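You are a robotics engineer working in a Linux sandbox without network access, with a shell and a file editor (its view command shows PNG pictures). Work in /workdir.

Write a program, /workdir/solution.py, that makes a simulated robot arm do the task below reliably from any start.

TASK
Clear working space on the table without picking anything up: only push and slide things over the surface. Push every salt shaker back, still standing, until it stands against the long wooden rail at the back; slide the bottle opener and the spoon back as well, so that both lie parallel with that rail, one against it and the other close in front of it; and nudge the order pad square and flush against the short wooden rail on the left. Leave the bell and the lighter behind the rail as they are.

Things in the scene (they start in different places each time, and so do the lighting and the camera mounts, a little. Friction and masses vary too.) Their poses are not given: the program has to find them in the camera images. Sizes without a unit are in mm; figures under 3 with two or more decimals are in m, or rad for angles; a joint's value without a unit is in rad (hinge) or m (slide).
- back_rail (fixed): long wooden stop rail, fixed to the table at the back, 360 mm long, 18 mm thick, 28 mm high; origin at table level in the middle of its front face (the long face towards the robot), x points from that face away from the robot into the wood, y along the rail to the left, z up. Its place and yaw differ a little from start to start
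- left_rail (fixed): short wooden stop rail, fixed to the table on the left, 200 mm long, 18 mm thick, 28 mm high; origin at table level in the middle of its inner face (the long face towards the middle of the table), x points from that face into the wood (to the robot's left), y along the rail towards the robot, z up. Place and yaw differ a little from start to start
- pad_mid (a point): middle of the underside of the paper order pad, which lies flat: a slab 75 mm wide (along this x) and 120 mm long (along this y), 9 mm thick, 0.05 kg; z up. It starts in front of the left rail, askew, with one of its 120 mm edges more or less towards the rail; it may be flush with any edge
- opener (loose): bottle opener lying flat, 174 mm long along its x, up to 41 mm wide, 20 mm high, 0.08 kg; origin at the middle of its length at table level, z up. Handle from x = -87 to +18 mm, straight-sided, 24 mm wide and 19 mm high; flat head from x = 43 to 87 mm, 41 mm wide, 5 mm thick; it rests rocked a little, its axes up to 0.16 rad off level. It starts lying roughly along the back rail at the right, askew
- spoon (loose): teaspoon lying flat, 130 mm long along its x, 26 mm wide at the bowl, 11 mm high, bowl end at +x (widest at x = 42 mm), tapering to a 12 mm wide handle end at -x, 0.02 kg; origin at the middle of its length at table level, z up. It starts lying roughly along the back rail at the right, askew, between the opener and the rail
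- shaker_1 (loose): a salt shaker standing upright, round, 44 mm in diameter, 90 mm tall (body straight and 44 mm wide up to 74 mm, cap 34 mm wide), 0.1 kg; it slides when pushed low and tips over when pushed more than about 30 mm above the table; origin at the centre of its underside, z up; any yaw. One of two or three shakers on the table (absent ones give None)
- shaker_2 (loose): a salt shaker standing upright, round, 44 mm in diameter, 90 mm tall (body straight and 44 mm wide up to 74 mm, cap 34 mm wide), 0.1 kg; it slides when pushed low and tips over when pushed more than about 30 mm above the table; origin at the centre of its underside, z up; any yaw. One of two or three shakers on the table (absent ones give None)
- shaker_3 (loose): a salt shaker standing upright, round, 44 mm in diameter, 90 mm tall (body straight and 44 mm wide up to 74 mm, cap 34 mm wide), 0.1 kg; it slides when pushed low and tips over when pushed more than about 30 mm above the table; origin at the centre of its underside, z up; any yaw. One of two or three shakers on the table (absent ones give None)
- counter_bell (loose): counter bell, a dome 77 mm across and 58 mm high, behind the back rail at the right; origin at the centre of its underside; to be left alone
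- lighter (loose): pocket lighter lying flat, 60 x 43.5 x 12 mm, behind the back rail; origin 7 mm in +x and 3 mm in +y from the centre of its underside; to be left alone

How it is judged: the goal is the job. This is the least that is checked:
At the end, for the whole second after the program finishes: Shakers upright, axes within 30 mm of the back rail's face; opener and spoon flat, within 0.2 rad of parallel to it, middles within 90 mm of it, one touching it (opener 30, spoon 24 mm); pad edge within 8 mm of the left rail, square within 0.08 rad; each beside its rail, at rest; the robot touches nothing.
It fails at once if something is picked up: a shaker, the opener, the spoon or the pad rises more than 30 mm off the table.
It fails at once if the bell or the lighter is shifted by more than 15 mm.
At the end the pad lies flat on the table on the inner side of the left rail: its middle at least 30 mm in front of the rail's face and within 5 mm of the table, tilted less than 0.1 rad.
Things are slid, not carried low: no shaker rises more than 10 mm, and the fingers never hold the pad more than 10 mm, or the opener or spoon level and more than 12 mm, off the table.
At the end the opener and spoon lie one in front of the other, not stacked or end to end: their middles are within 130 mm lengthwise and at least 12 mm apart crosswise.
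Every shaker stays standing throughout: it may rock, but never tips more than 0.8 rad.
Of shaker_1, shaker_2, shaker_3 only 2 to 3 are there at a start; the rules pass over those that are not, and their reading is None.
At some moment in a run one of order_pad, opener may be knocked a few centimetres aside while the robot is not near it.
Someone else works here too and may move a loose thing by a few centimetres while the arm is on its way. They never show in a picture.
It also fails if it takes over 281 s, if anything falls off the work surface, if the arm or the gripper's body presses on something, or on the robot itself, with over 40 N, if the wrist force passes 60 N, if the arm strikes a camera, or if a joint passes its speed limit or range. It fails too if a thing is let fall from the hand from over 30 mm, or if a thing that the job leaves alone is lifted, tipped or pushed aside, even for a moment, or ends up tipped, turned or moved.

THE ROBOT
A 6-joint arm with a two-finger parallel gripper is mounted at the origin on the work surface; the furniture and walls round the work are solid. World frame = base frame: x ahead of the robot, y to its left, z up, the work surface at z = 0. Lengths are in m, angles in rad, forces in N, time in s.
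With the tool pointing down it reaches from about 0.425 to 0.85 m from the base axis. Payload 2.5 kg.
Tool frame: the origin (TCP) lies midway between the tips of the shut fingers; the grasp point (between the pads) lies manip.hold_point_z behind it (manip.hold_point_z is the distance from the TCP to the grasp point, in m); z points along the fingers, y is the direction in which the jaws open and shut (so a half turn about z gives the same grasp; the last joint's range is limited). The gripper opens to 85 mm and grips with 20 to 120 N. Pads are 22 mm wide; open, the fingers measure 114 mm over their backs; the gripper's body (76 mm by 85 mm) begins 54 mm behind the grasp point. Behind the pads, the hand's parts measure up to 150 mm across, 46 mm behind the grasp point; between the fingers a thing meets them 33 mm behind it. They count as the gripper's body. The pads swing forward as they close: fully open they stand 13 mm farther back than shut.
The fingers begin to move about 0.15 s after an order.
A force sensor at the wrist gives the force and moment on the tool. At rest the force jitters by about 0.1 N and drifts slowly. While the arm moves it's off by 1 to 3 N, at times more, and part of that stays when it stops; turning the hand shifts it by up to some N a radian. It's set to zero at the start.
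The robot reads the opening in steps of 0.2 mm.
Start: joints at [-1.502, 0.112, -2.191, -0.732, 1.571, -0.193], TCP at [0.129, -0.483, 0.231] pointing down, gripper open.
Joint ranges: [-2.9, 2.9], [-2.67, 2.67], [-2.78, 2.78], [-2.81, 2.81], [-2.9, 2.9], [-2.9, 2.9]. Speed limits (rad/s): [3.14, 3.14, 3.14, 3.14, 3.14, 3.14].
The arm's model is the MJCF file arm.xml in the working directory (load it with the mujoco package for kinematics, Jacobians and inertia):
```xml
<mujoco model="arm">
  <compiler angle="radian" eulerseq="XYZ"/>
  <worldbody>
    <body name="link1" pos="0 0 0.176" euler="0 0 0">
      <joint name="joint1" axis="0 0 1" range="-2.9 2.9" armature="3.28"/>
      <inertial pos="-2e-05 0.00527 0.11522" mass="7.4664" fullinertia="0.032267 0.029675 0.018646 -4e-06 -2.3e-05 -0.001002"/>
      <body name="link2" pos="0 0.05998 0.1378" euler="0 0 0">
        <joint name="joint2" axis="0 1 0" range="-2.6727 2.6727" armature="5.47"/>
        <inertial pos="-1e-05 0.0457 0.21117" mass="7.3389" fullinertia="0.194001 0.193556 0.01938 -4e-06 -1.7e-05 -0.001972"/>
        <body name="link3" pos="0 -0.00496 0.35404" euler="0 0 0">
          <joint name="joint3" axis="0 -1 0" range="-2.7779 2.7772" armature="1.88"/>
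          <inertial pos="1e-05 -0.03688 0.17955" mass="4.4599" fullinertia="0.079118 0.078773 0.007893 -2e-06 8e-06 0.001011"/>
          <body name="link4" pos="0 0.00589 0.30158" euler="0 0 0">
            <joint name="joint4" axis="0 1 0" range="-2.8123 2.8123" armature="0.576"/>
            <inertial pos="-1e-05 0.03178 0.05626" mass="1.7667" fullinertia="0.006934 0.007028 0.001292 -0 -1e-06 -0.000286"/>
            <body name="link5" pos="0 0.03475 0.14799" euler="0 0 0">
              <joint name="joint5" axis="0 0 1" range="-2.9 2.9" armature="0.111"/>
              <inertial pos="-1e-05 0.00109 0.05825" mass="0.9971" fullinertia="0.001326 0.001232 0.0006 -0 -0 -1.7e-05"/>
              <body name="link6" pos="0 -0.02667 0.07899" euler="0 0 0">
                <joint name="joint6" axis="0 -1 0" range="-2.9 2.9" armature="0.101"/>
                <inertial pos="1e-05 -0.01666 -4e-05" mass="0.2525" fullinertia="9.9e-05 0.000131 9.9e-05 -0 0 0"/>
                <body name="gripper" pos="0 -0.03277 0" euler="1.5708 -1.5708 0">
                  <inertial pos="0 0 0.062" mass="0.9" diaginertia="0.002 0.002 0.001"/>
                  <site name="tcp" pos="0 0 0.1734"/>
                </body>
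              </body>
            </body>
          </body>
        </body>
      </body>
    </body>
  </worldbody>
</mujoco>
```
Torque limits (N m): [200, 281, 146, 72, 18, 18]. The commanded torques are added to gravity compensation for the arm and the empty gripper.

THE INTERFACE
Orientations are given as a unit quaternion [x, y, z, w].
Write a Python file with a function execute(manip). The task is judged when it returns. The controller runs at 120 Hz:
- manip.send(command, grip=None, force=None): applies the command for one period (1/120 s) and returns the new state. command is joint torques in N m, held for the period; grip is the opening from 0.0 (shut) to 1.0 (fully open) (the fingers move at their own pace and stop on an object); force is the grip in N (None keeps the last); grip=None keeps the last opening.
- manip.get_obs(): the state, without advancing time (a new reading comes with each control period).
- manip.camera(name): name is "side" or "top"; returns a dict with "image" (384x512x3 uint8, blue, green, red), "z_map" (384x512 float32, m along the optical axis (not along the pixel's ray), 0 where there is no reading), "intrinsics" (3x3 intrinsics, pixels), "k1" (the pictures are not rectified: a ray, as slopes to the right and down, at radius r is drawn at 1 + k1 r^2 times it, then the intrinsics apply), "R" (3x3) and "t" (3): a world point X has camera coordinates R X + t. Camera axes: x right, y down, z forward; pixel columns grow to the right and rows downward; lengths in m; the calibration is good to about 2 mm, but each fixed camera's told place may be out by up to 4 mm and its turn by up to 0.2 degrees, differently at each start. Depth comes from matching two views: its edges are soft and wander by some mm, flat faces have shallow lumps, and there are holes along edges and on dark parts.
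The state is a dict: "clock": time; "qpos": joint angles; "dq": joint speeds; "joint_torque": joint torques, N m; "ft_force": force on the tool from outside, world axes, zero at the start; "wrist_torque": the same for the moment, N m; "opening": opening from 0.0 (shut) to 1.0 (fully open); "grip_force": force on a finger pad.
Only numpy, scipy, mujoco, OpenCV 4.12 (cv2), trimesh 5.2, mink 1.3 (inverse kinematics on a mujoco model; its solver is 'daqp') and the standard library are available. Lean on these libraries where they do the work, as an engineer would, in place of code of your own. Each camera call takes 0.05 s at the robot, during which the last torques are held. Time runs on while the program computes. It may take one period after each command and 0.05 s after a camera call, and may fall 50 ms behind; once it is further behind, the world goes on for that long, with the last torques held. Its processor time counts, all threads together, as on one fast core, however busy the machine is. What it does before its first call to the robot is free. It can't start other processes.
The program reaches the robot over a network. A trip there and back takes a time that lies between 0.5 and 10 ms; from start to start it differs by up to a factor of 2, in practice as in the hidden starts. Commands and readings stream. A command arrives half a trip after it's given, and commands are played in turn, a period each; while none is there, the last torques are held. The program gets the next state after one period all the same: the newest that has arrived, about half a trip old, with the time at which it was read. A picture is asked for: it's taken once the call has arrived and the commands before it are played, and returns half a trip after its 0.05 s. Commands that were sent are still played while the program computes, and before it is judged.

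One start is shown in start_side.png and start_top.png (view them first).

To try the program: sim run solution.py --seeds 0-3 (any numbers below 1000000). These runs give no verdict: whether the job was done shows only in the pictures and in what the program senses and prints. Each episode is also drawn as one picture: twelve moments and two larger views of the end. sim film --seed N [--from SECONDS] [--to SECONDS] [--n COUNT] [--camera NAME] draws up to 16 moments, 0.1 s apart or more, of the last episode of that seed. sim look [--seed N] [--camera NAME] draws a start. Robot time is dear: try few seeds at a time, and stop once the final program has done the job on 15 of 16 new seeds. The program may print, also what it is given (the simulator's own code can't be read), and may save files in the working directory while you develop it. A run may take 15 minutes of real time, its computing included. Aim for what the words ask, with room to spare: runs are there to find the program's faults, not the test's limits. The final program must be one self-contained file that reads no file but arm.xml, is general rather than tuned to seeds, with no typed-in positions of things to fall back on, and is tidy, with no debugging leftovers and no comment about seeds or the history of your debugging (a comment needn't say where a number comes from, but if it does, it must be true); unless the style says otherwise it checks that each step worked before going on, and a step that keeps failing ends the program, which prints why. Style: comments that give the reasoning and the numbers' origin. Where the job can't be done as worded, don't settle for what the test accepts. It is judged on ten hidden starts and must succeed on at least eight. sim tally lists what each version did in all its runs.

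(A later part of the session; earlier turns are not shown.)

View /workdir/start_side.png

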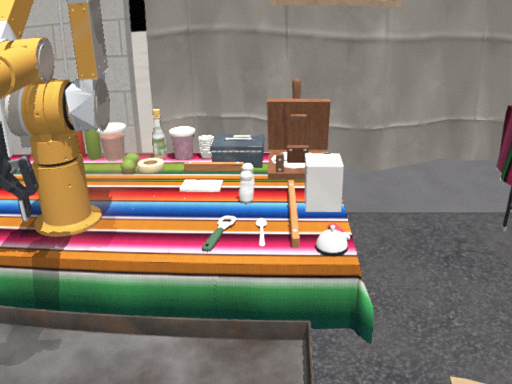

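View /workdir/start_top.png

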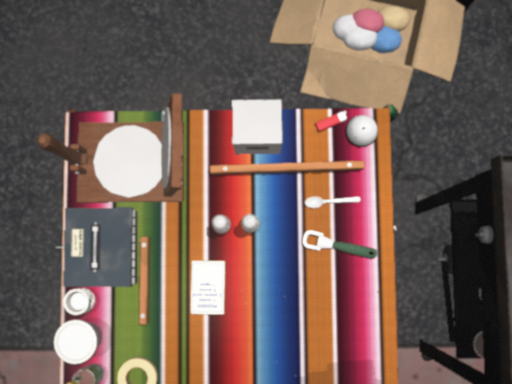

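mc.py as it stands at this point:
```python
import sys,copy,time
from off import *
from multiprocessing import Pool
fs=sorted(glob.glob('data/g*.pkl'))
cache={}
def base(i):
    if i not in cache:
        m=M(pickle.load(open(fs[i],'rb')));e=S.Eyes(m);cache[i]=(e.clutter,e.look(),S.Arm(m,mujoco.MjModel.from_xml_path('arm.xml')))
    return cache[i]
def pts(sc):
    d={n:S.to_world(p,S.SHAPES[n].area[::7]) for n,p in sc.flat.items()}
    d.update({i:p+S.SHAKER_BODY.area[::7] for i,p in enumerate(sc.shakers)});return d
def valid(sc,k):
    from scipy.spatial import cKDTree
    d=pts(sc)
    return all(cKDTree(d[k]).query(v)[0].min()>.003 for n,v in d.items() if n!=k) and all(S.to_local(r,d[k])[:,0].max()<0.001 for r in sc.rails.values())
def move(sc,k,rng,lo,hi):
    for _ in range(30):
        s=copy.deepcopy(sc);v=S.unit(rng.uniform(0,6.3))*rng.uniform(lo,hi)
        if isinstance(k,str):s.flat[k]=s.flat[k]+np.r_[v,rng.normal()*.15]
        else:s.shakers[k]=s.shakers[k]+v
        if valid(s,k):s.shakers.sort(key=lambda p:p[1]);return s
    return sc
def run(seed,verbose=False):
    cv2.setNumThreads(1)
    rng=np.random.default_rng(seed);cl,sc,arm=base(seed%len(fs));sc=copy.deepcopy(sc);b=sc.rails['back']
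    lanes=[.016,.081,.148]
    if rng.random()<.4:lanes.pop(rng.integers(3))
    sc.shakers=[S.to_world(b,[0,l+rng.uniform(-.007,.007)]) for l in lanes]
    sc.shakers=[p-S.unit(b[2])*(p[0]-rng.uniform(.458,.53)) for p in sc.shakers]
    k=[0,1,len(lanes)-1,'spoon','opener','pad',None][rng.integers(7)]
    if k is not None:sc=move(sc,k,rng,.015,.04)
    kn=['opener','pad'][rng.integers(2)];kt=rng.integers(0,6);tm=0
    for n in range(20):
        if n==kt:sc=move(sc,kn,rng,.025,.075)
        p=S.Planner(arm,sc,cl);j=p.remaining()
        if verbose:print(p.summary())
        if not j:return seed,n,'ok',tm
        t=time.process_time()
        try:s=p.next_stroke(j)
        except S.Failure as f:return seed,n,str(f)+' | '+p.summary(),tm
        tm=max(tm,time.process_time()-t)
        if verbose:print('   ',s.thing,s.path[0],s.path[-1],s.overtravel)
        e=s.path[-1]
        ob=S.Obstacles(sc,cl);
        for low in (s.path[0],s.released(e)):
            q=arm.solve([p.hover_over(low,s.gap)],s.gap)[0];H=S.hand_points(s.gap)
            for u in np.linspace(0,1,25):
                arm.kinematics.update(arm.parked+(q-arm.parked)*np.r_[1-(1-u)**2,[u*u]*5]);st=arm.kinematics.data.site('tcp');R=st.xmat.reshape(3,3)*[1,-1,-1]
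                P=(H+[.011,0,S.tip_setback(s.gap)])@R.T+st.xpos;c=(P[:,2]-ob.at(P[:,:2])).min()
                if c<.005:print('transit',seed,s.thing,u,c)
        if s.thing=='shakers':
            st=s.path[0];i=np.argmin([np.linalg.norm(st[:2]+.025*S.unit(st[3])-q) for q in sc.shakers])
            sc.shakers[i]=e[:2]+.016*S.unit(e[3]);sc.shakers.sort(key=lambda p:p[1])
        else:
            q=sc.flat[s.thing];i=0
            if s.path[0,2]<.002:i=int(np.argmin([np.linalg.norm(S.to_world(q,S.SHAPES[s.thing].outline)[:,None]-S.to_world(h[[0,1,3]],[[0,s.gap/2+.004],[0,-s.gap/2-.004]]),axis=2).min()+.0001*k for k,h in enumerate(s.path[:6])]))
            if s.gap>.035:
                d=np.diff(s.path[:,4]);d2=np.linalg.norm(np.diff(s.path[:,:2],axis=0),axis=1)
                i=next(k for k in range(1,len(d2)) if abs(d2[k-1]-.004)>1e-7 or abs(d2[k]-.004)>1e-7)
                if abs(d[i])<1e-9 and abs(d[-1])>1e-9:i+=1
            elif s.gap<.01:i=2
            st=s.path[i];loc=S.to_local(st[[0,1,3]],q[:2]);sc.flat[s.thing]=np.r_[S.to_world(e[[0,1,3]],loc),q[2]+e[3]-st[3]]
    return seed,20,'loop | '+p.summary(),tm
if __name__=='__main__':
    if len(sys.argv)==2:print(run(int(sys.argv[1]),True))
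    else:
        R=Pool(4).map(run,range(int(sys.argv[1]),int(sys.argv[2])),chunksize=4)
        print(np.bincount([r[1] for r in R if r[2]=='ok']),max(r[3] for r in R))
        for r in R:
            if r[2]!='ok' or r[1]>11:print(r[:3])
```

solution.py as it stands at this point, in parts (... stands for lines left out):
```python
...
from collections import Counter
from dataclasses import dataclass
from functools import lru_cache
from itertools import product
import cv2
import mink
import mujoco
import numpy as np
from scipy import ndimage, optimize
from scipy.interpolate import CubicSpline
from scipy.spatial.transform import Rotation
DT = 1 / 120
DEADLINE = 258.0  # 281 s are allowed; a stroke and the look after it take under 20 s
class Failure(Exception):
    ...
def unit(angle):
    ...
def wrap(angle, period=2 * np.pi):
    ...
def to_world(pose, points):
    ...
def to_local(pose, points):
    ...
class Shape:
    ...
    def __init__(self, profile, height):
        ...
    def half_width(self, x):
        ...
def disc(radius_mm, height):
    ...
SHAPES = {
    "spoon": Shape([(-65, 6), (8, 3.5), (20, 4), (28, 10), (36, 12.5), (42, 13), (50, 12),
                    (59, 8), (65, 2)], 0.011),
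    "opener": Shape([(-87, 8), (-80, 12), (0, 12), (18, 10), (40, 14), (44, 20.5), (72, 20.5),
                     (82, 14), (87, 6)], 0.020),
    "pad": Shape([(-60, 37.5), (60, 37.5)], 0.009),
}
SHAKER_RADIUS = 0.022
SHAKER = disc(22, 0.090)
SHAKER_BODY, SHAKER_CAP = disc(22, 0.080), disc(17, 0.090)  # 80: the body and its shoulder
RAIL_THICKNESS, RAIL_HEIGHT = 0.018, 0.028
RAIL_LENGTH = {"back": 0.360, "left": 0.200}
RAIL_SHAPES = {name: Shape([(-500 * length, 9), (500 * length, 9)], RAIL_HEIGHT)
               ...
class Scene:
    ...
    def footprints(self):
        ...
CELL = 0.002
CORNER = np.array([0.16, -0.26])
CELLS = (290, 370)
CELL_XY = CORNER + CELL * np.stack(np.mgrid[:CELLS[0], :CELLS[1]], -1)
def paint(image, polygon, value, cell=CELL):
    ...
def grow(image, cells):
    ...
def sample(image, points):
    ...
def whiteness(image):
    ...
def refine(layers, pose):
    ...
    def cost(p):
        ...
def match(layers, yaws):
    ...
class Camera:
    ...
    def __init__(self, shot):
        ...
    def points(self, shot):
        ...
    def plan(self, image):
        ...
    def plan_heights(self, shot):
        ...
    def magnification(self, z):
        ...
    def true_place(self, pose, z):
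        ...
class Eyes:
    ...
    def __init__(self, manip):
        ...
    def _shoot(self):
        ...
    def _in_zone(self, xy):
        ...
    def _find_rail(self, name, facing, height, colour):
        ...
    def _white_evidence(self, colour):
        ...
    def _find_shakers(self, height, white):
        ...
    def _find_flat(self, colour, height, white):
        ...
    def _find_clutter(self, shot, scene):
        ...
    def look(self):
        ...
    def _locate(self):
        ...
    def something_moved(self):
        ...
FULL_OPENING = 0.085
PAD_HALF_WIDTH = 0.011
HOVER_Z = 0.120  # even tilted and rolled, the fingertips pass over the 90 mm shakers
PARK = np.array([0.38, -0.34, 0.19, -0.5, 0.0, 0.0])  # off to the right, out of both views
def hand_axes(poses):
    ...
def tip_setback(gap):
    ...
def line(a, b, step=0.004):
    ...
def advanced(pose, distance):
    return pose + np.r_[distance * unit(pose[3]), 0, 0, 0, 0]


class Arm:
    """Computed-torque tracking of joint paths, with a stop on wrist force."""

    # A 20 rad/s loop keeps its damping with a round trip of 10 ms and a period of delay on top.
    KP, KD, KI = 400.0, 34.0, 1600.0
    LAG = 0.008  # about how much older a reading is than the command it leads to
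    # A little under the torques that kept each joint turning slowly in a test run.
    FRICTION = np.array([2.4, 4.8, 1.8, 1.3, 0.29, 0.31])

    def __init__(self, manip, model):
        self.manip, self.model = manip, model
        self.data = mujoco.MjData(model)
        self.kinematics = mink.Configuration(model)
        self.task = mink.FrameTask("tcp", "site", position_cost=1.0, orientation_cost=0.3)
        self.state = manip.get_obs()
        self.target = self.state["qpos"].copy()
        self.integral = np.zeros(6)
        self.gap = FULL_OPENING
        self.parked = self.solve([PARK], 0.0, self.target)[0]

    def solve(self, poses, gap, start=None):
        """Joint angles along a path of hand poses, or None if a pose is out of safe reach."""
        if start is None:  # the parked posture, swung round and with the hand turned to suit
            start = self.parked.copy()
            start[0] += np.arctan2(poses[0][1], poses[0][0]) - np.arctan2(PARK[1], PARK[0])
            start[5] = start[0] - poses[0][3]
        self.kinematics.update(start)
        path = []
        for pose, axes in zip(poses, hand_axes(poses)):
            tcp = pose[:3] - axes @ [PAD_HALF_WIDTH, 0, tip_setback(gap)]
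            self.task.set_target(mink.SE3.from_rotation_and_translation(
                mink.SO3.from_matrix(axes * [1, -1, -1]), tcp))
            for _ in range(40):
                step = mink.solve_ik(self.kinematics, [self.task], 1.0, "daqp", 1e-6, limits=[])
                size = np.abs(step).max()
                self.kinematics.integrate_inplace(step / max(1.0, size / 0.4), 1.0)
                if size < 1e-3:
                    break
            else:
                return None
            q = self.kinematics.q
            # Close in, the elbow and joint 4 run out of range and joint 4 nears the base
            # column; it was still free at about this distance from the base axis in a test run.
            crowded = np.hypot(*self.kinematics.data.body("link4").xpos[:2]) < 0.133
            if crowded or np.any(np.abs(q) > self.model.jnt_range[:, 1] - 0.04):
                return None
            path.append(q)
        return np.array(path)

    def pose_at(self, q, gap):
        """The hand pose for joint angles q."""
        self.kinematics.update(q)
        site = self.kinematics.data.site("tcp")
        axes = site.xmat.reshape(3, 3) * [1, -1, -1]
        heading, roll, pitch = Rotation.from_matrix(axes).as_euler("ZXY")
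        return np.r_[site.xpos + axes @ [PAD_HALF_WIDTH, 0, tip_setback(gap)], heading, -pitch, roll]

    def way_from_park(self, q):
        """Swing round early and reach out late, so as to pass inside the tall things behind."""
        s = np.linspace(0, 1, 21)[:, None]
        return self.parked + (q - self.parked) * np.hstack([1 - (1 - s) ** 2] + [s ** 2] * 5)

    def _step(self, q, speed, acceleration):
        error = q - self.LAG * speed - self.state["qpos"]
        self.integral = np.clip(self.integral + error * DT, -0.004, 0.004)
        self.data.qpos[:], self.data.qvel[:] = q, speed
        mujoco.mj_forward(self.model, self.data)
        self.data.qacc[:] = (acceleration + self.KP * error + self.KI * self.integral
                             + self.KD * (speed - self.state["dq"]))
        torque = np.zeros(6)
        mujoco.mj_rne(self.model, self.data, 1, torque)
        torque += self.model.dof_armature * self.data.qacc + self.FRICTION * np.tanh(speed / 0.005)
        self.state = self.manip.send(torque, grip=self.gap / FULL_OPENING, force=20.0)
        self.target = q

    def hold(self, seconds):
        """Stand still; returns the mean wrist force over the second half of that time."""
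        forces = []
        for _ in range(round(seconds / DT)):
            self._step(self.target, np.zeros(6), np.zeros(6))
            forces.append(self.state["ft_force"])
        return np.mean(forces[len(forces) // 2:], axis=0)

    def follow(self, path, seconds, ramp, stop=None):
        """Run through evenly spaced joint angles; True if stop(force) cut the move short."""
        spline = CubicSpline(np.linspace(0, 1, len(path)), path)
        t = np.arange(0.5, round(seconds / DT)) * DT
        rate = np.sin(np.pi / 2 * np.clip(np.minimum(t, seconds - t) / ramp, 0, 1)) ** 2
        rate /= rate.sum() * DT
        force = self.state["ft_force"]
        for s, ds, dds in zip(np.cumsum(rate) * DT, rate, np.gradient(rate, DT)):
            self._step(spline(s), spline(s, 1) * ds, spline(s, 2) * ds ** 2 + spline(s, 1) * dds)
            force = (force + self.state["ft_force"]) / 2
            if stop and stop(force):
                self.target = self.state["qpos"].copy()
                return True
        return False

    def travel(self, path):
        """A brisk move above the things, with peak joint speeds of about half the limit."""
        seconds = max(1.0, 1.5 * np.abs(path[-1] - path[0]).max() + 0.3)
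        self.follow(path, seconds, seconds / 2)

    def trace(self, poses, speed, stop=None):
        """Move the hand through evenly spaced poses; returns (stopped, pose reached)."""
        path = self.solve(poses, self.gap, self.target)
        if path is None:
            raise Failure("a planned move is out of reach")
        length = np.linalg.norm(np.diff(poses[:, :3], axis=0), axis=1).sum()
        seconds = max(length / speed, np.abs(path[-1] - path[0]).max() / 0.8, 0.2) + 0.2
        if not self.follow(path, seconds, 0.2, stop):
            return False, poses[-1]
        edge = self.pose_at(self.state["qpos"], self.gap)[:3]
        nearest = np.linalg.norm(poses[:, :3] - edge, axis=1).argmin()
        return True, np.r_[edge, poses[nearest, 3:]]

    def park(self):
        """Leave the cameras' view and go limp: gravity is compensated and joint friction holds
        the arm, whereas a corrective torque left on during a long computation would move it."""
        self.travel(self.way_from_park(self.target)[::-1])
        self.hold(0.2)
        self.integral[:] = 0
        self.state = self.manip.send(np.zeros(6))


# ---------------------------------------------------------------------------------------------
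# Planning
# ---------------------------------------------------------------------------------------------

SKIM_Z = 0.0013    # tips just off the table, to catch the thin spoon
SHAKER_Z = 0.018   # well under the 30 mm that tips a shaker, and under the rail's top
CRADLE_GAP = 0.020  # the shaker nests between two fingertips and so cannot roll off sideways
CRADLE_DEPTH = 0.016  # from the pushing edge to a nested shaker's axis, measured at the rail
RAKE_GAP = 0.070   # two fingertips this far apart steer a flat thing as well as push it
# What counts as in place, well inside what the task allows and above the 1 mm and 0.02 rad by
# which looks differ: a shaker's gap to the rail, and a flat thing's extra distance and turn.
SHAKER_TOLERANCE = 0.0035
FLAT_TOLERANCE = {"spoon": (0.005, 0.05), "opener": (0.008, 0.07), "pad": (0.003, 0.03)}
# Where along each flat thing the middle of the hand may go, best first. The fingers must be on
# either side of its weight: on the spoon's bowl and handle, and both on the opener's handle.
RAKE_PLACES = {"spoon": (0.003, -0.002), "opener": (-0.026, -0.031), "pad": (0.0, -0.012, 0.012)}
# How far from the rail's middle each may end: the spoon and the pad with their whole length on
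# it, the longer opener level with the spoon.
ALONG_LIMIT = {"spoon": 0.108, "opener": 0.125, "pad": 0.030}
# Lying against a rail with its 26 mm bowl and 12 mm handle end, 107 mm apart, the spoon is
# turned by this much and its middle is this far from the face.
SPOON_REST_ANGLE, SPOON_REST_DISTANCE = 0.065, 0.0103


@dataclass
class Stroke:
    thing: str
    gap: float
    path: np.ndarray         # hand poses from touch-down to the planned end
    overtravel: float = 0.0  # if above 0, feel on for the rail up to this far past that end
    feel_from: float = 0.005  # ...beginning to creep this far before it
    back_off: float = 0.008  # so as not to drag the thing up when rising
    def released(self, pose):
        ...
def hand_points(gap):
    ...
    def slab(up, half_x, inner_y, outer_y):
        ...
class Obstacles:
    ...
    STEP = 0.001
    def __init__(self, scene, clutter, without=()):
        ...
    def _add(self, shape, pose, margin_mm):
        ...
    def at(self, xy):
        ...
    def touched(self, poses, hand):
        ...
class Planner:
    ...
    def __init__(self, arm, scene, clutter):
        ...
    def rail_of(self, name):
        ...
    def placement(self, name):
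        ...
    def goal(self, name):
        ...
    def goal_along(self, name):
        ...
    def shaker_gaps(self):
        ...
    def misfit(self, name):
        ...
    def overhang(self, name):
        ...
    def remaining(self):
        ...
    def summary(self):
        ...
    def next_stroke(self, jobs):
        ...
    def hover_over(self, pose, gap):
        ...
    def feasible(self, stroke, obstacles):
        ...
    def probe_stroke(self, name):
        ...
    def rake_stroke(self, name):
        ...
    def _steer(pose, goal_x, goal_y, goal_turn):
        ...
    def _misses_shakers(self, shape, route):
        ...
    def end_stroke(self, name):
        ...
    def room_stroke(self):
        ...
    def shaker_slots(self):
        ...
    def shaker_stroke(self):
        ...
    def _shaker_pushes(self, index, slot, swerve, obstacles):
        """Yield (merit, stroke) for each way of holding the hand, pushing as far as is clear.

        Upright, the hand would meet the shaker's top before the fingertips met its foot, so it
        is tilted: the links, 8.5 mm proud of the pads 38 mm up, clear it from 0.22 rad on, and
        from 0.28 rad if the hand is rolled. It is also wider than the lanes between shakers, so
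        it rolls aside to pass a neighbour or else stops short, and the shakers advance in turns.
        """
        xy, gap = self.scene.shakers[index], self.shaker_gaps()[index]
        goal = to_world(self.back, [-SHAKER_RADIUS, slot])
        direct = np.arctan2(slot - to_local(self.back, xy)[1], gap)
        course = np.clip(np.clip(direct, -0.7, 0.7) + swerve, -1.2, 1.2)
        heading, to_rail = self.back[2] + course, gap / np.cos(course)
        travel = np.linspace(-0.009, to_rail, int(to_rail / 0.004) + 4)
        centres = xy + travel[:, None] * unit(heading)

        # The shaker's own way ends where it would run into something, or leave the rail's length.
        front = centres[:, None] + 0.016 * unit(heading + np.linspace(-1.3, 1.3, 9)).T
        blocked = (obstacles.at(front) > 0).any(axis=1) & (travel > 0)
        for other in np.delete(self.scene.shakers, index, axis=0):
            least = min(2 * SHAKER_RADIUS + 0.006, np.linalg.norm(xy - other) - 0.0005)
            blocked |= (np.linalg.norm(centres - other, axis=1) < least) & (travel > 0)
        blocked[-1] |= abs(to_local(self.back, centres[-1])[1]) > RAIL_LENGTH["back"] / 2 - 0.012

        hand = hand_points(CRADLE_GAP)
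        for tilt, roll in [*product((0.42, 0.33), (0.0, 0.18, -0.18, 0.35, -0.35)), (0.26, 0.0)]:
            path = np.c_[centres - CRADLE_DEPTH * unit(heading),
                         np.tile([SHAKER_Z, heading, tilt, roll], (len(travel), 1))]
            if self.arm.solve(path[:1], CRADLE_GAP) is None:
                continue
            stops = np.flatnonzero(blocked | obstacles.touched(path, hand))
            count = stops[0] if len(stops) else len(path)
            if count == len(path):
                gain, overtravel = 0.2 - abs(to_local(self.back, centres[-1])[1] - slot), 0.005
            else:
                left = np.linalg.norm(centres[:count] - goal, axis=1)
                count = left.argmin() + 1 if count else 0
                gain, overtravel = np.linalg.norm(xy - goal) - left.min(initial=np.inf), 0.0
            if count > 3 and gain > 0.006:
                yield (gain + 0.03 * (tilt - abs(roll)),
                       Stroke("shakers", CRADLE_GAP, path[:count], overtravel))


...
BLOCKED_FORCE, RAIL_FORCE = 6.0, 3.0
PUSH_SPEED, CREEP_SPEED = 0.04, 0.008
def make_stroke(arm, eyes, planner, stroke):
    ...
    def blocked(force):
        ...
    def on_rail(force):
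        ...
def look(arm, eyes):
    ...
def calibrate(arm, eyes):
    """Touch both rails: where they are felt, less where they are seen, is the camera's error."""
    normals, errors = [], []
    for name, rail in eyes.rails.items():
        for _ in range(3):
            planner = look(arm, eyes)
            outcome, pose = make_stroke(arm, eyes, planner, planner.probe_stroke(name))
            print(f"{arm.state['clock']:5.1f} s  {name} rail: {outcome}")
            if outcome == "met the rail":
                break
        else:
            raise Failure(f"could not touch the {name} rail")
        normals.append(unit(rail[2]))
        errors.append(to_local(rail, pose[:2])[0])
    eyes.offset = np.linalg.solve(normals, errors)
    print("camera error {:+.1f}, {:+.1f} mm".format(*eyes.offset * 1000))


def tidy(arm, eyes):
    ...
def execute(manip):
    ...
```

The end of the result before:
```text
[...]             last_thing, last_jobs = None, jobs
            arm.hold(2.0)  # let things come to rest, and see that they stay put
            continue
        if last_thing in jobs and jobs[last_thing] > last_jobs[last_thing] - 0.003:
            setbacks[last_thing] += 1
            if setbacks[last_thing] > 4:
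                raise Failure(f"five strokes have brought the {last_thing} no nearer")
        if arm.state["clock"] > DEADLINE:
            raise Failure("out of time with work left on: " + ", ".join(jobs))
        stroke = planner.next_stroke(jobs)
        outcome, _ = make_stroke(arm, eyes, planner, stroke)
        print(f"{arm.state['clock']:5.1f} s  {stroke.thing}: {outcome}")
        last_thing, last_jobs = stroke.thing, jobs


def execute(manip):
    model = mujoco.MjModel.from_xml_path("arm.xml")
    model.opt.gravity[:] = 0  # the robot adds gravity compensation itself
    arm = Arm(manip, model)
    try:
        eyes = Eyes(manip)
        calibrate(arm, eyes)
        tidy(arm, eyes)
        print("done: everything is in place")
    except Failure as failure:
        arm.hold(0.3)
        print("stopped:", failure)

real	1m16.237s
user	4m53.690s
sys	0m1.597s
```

```bash
cd /workdir; python - <<'E'
s=open('solution.py').read()
def rep(a,b):
    global s
    assert s.count(a)==1,(s.count(a),a); s=s.replace(a,b)
rep('''        s = np.linspace(0, 1, 21)[:, None]
        return self.parked + (q - self.parked) * np.hstack([1 - (1 - s) ** 2] + [s ** 2] * 5)
''','''        s = np.linspace(0, 1, 61)
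        early, late = 1 - (1 - s) ** 2, s ** 3
        return self.parked + (q - self.parked) * np.c_[early, late, late, late, early, early]
''')
rep('''        return np.r_[site.xpos + axes @ [PAD_HALF_WIDTH, 0, tip_setback(gap)], heading, -pitch, roll]
''','''        edge = site.xpos + axes @ [PAD_HALF_WIDTH, 0, tip_setback(gap)]
        return np.r_[edge, heading, -pitch, roll]
''')
rep("        for _ in range(3):\n            planner","        for _ in range(4):\n            planner")
rep('''SKIM_Z = 0.0013    # tips just off the table, to catch the thin spoon
SHAKER_Z = 0.018   # well under the 30 mm that tips a shaker, and under the rail's top
CRADLE_GAP = 0.020  # the shaker nests between two fingertips and so cannot roll off sideways
CRADLE_DEPTH = 0.016  # from the pushing edge to a nested shaker's axis, measured at the rail
RAKE_GAP = 0.070   # two''','''SKIM_Z = 0.0013       # tips just off the table, to catch the thin spoon
SHAKER_Z = 0.018      # well under the 30 mm that tips a shaker, and under the rail's top
CRADLE_GAP = 0.020    # the shaker nests between two fingertips and so cannot slip off sideways
CRADLE_DEPTH = 0.016  # from the pushing edge to a nested shaker's axis, measured at the rail
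RAKE_GAP = 0.070      # two''')
rep('''    path: np.ndarray         # hand poses from touch-down to the planned end
    overtravel: float = 0.0  # if above 0, feel on for the rail up to this far past that end
    feel_from: float = 0.005  # ...beginning to creep this far before it
    back_off: float = 0.008  # so''','''    path: np.ndarray          # hand poses from touch-down to the planned end
    overtravel: float = 0.0   # if above 0, feel on for the rail up to this far past that end
    feel_from: float = 0.005  # ...beginning to creep this far before it
    back_off: float = 0.008   # so''')
rep('''        is tilted: the links, 8.5 mm proud of the pads 38 mm up, clear it from 0.22 rad on, and
        from 0.28 rad if the hand is rolled. It is also wider than the lanes between shakers, so
        it rolls aside to pass a neighbour or else stops short, and the shakers advance in turns.
''','''        is tilted: the links, 8.5 mm proud of the pads 38 mm up, clear it from 0.22 rad on (more
        if rolled), and the arm's reach sets the upper bound. The hand is also wider than the lanes
        between shakers, so it rolls aside to pass a neighbour, or else stops short and the
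        shakers advance in turns.
''')
rep('''            if count == len(path):
                gain''','''            if count == len(path):  # reaching the rail outweighs any part of the way
                gain''')
open('solution.py','w').write(s)
m=open('mc.py').read()
m=m.replace("np.r_[1-(1-u)**2,[u*u]*5]","np.r_[1-(1-u)**2,[u**3]*3,[1-(1-u)**2]*2]").replace("np.linspace(0,1,25)","np.linspace(0,1,47)")
m=m.replace("H=S.hand_points(s.gap)\n","""H=S.hand_points(s.gap)
            w=arm.way_from_park(q);T=max(1,1.5*np.abs(w[-1]-w[0]).max()+.3);tt=np.linspace(0,1,200);ss=tt-np.sin(2*np.pi*tt)/2/np.pi
            sp=np.abs(np.diff(S.CubicSpline(np.linspace(0,1,61),w)(ss),axis=0)).max()*199/T
            if sp>1.9:print('speed',sp)
""")
open('mc.py','w').write(m)
E
export OMP_NUM_THREADS=1 OPENBLAS_NUM_THREADS=1; python mc.py 0 200 | cut -c1-200; awk 'length>100{print FILENAME":"NR}' solution.py; python -m pyflakes solution.py 2>&1 | head
```

```text
[ 0  0  0  0  0 24 35 52 34 32 12  4  3  2  0  1  0  0  0  1] 0.5720124520000027
(55, 12, 'ok')
(63, 19, 'ok')
(76, 15, 'ok')
(78, 12, 'ok')
(89, 13, 'ok')
(118, 12, 'ok')
(179, 13, 'ok')
```

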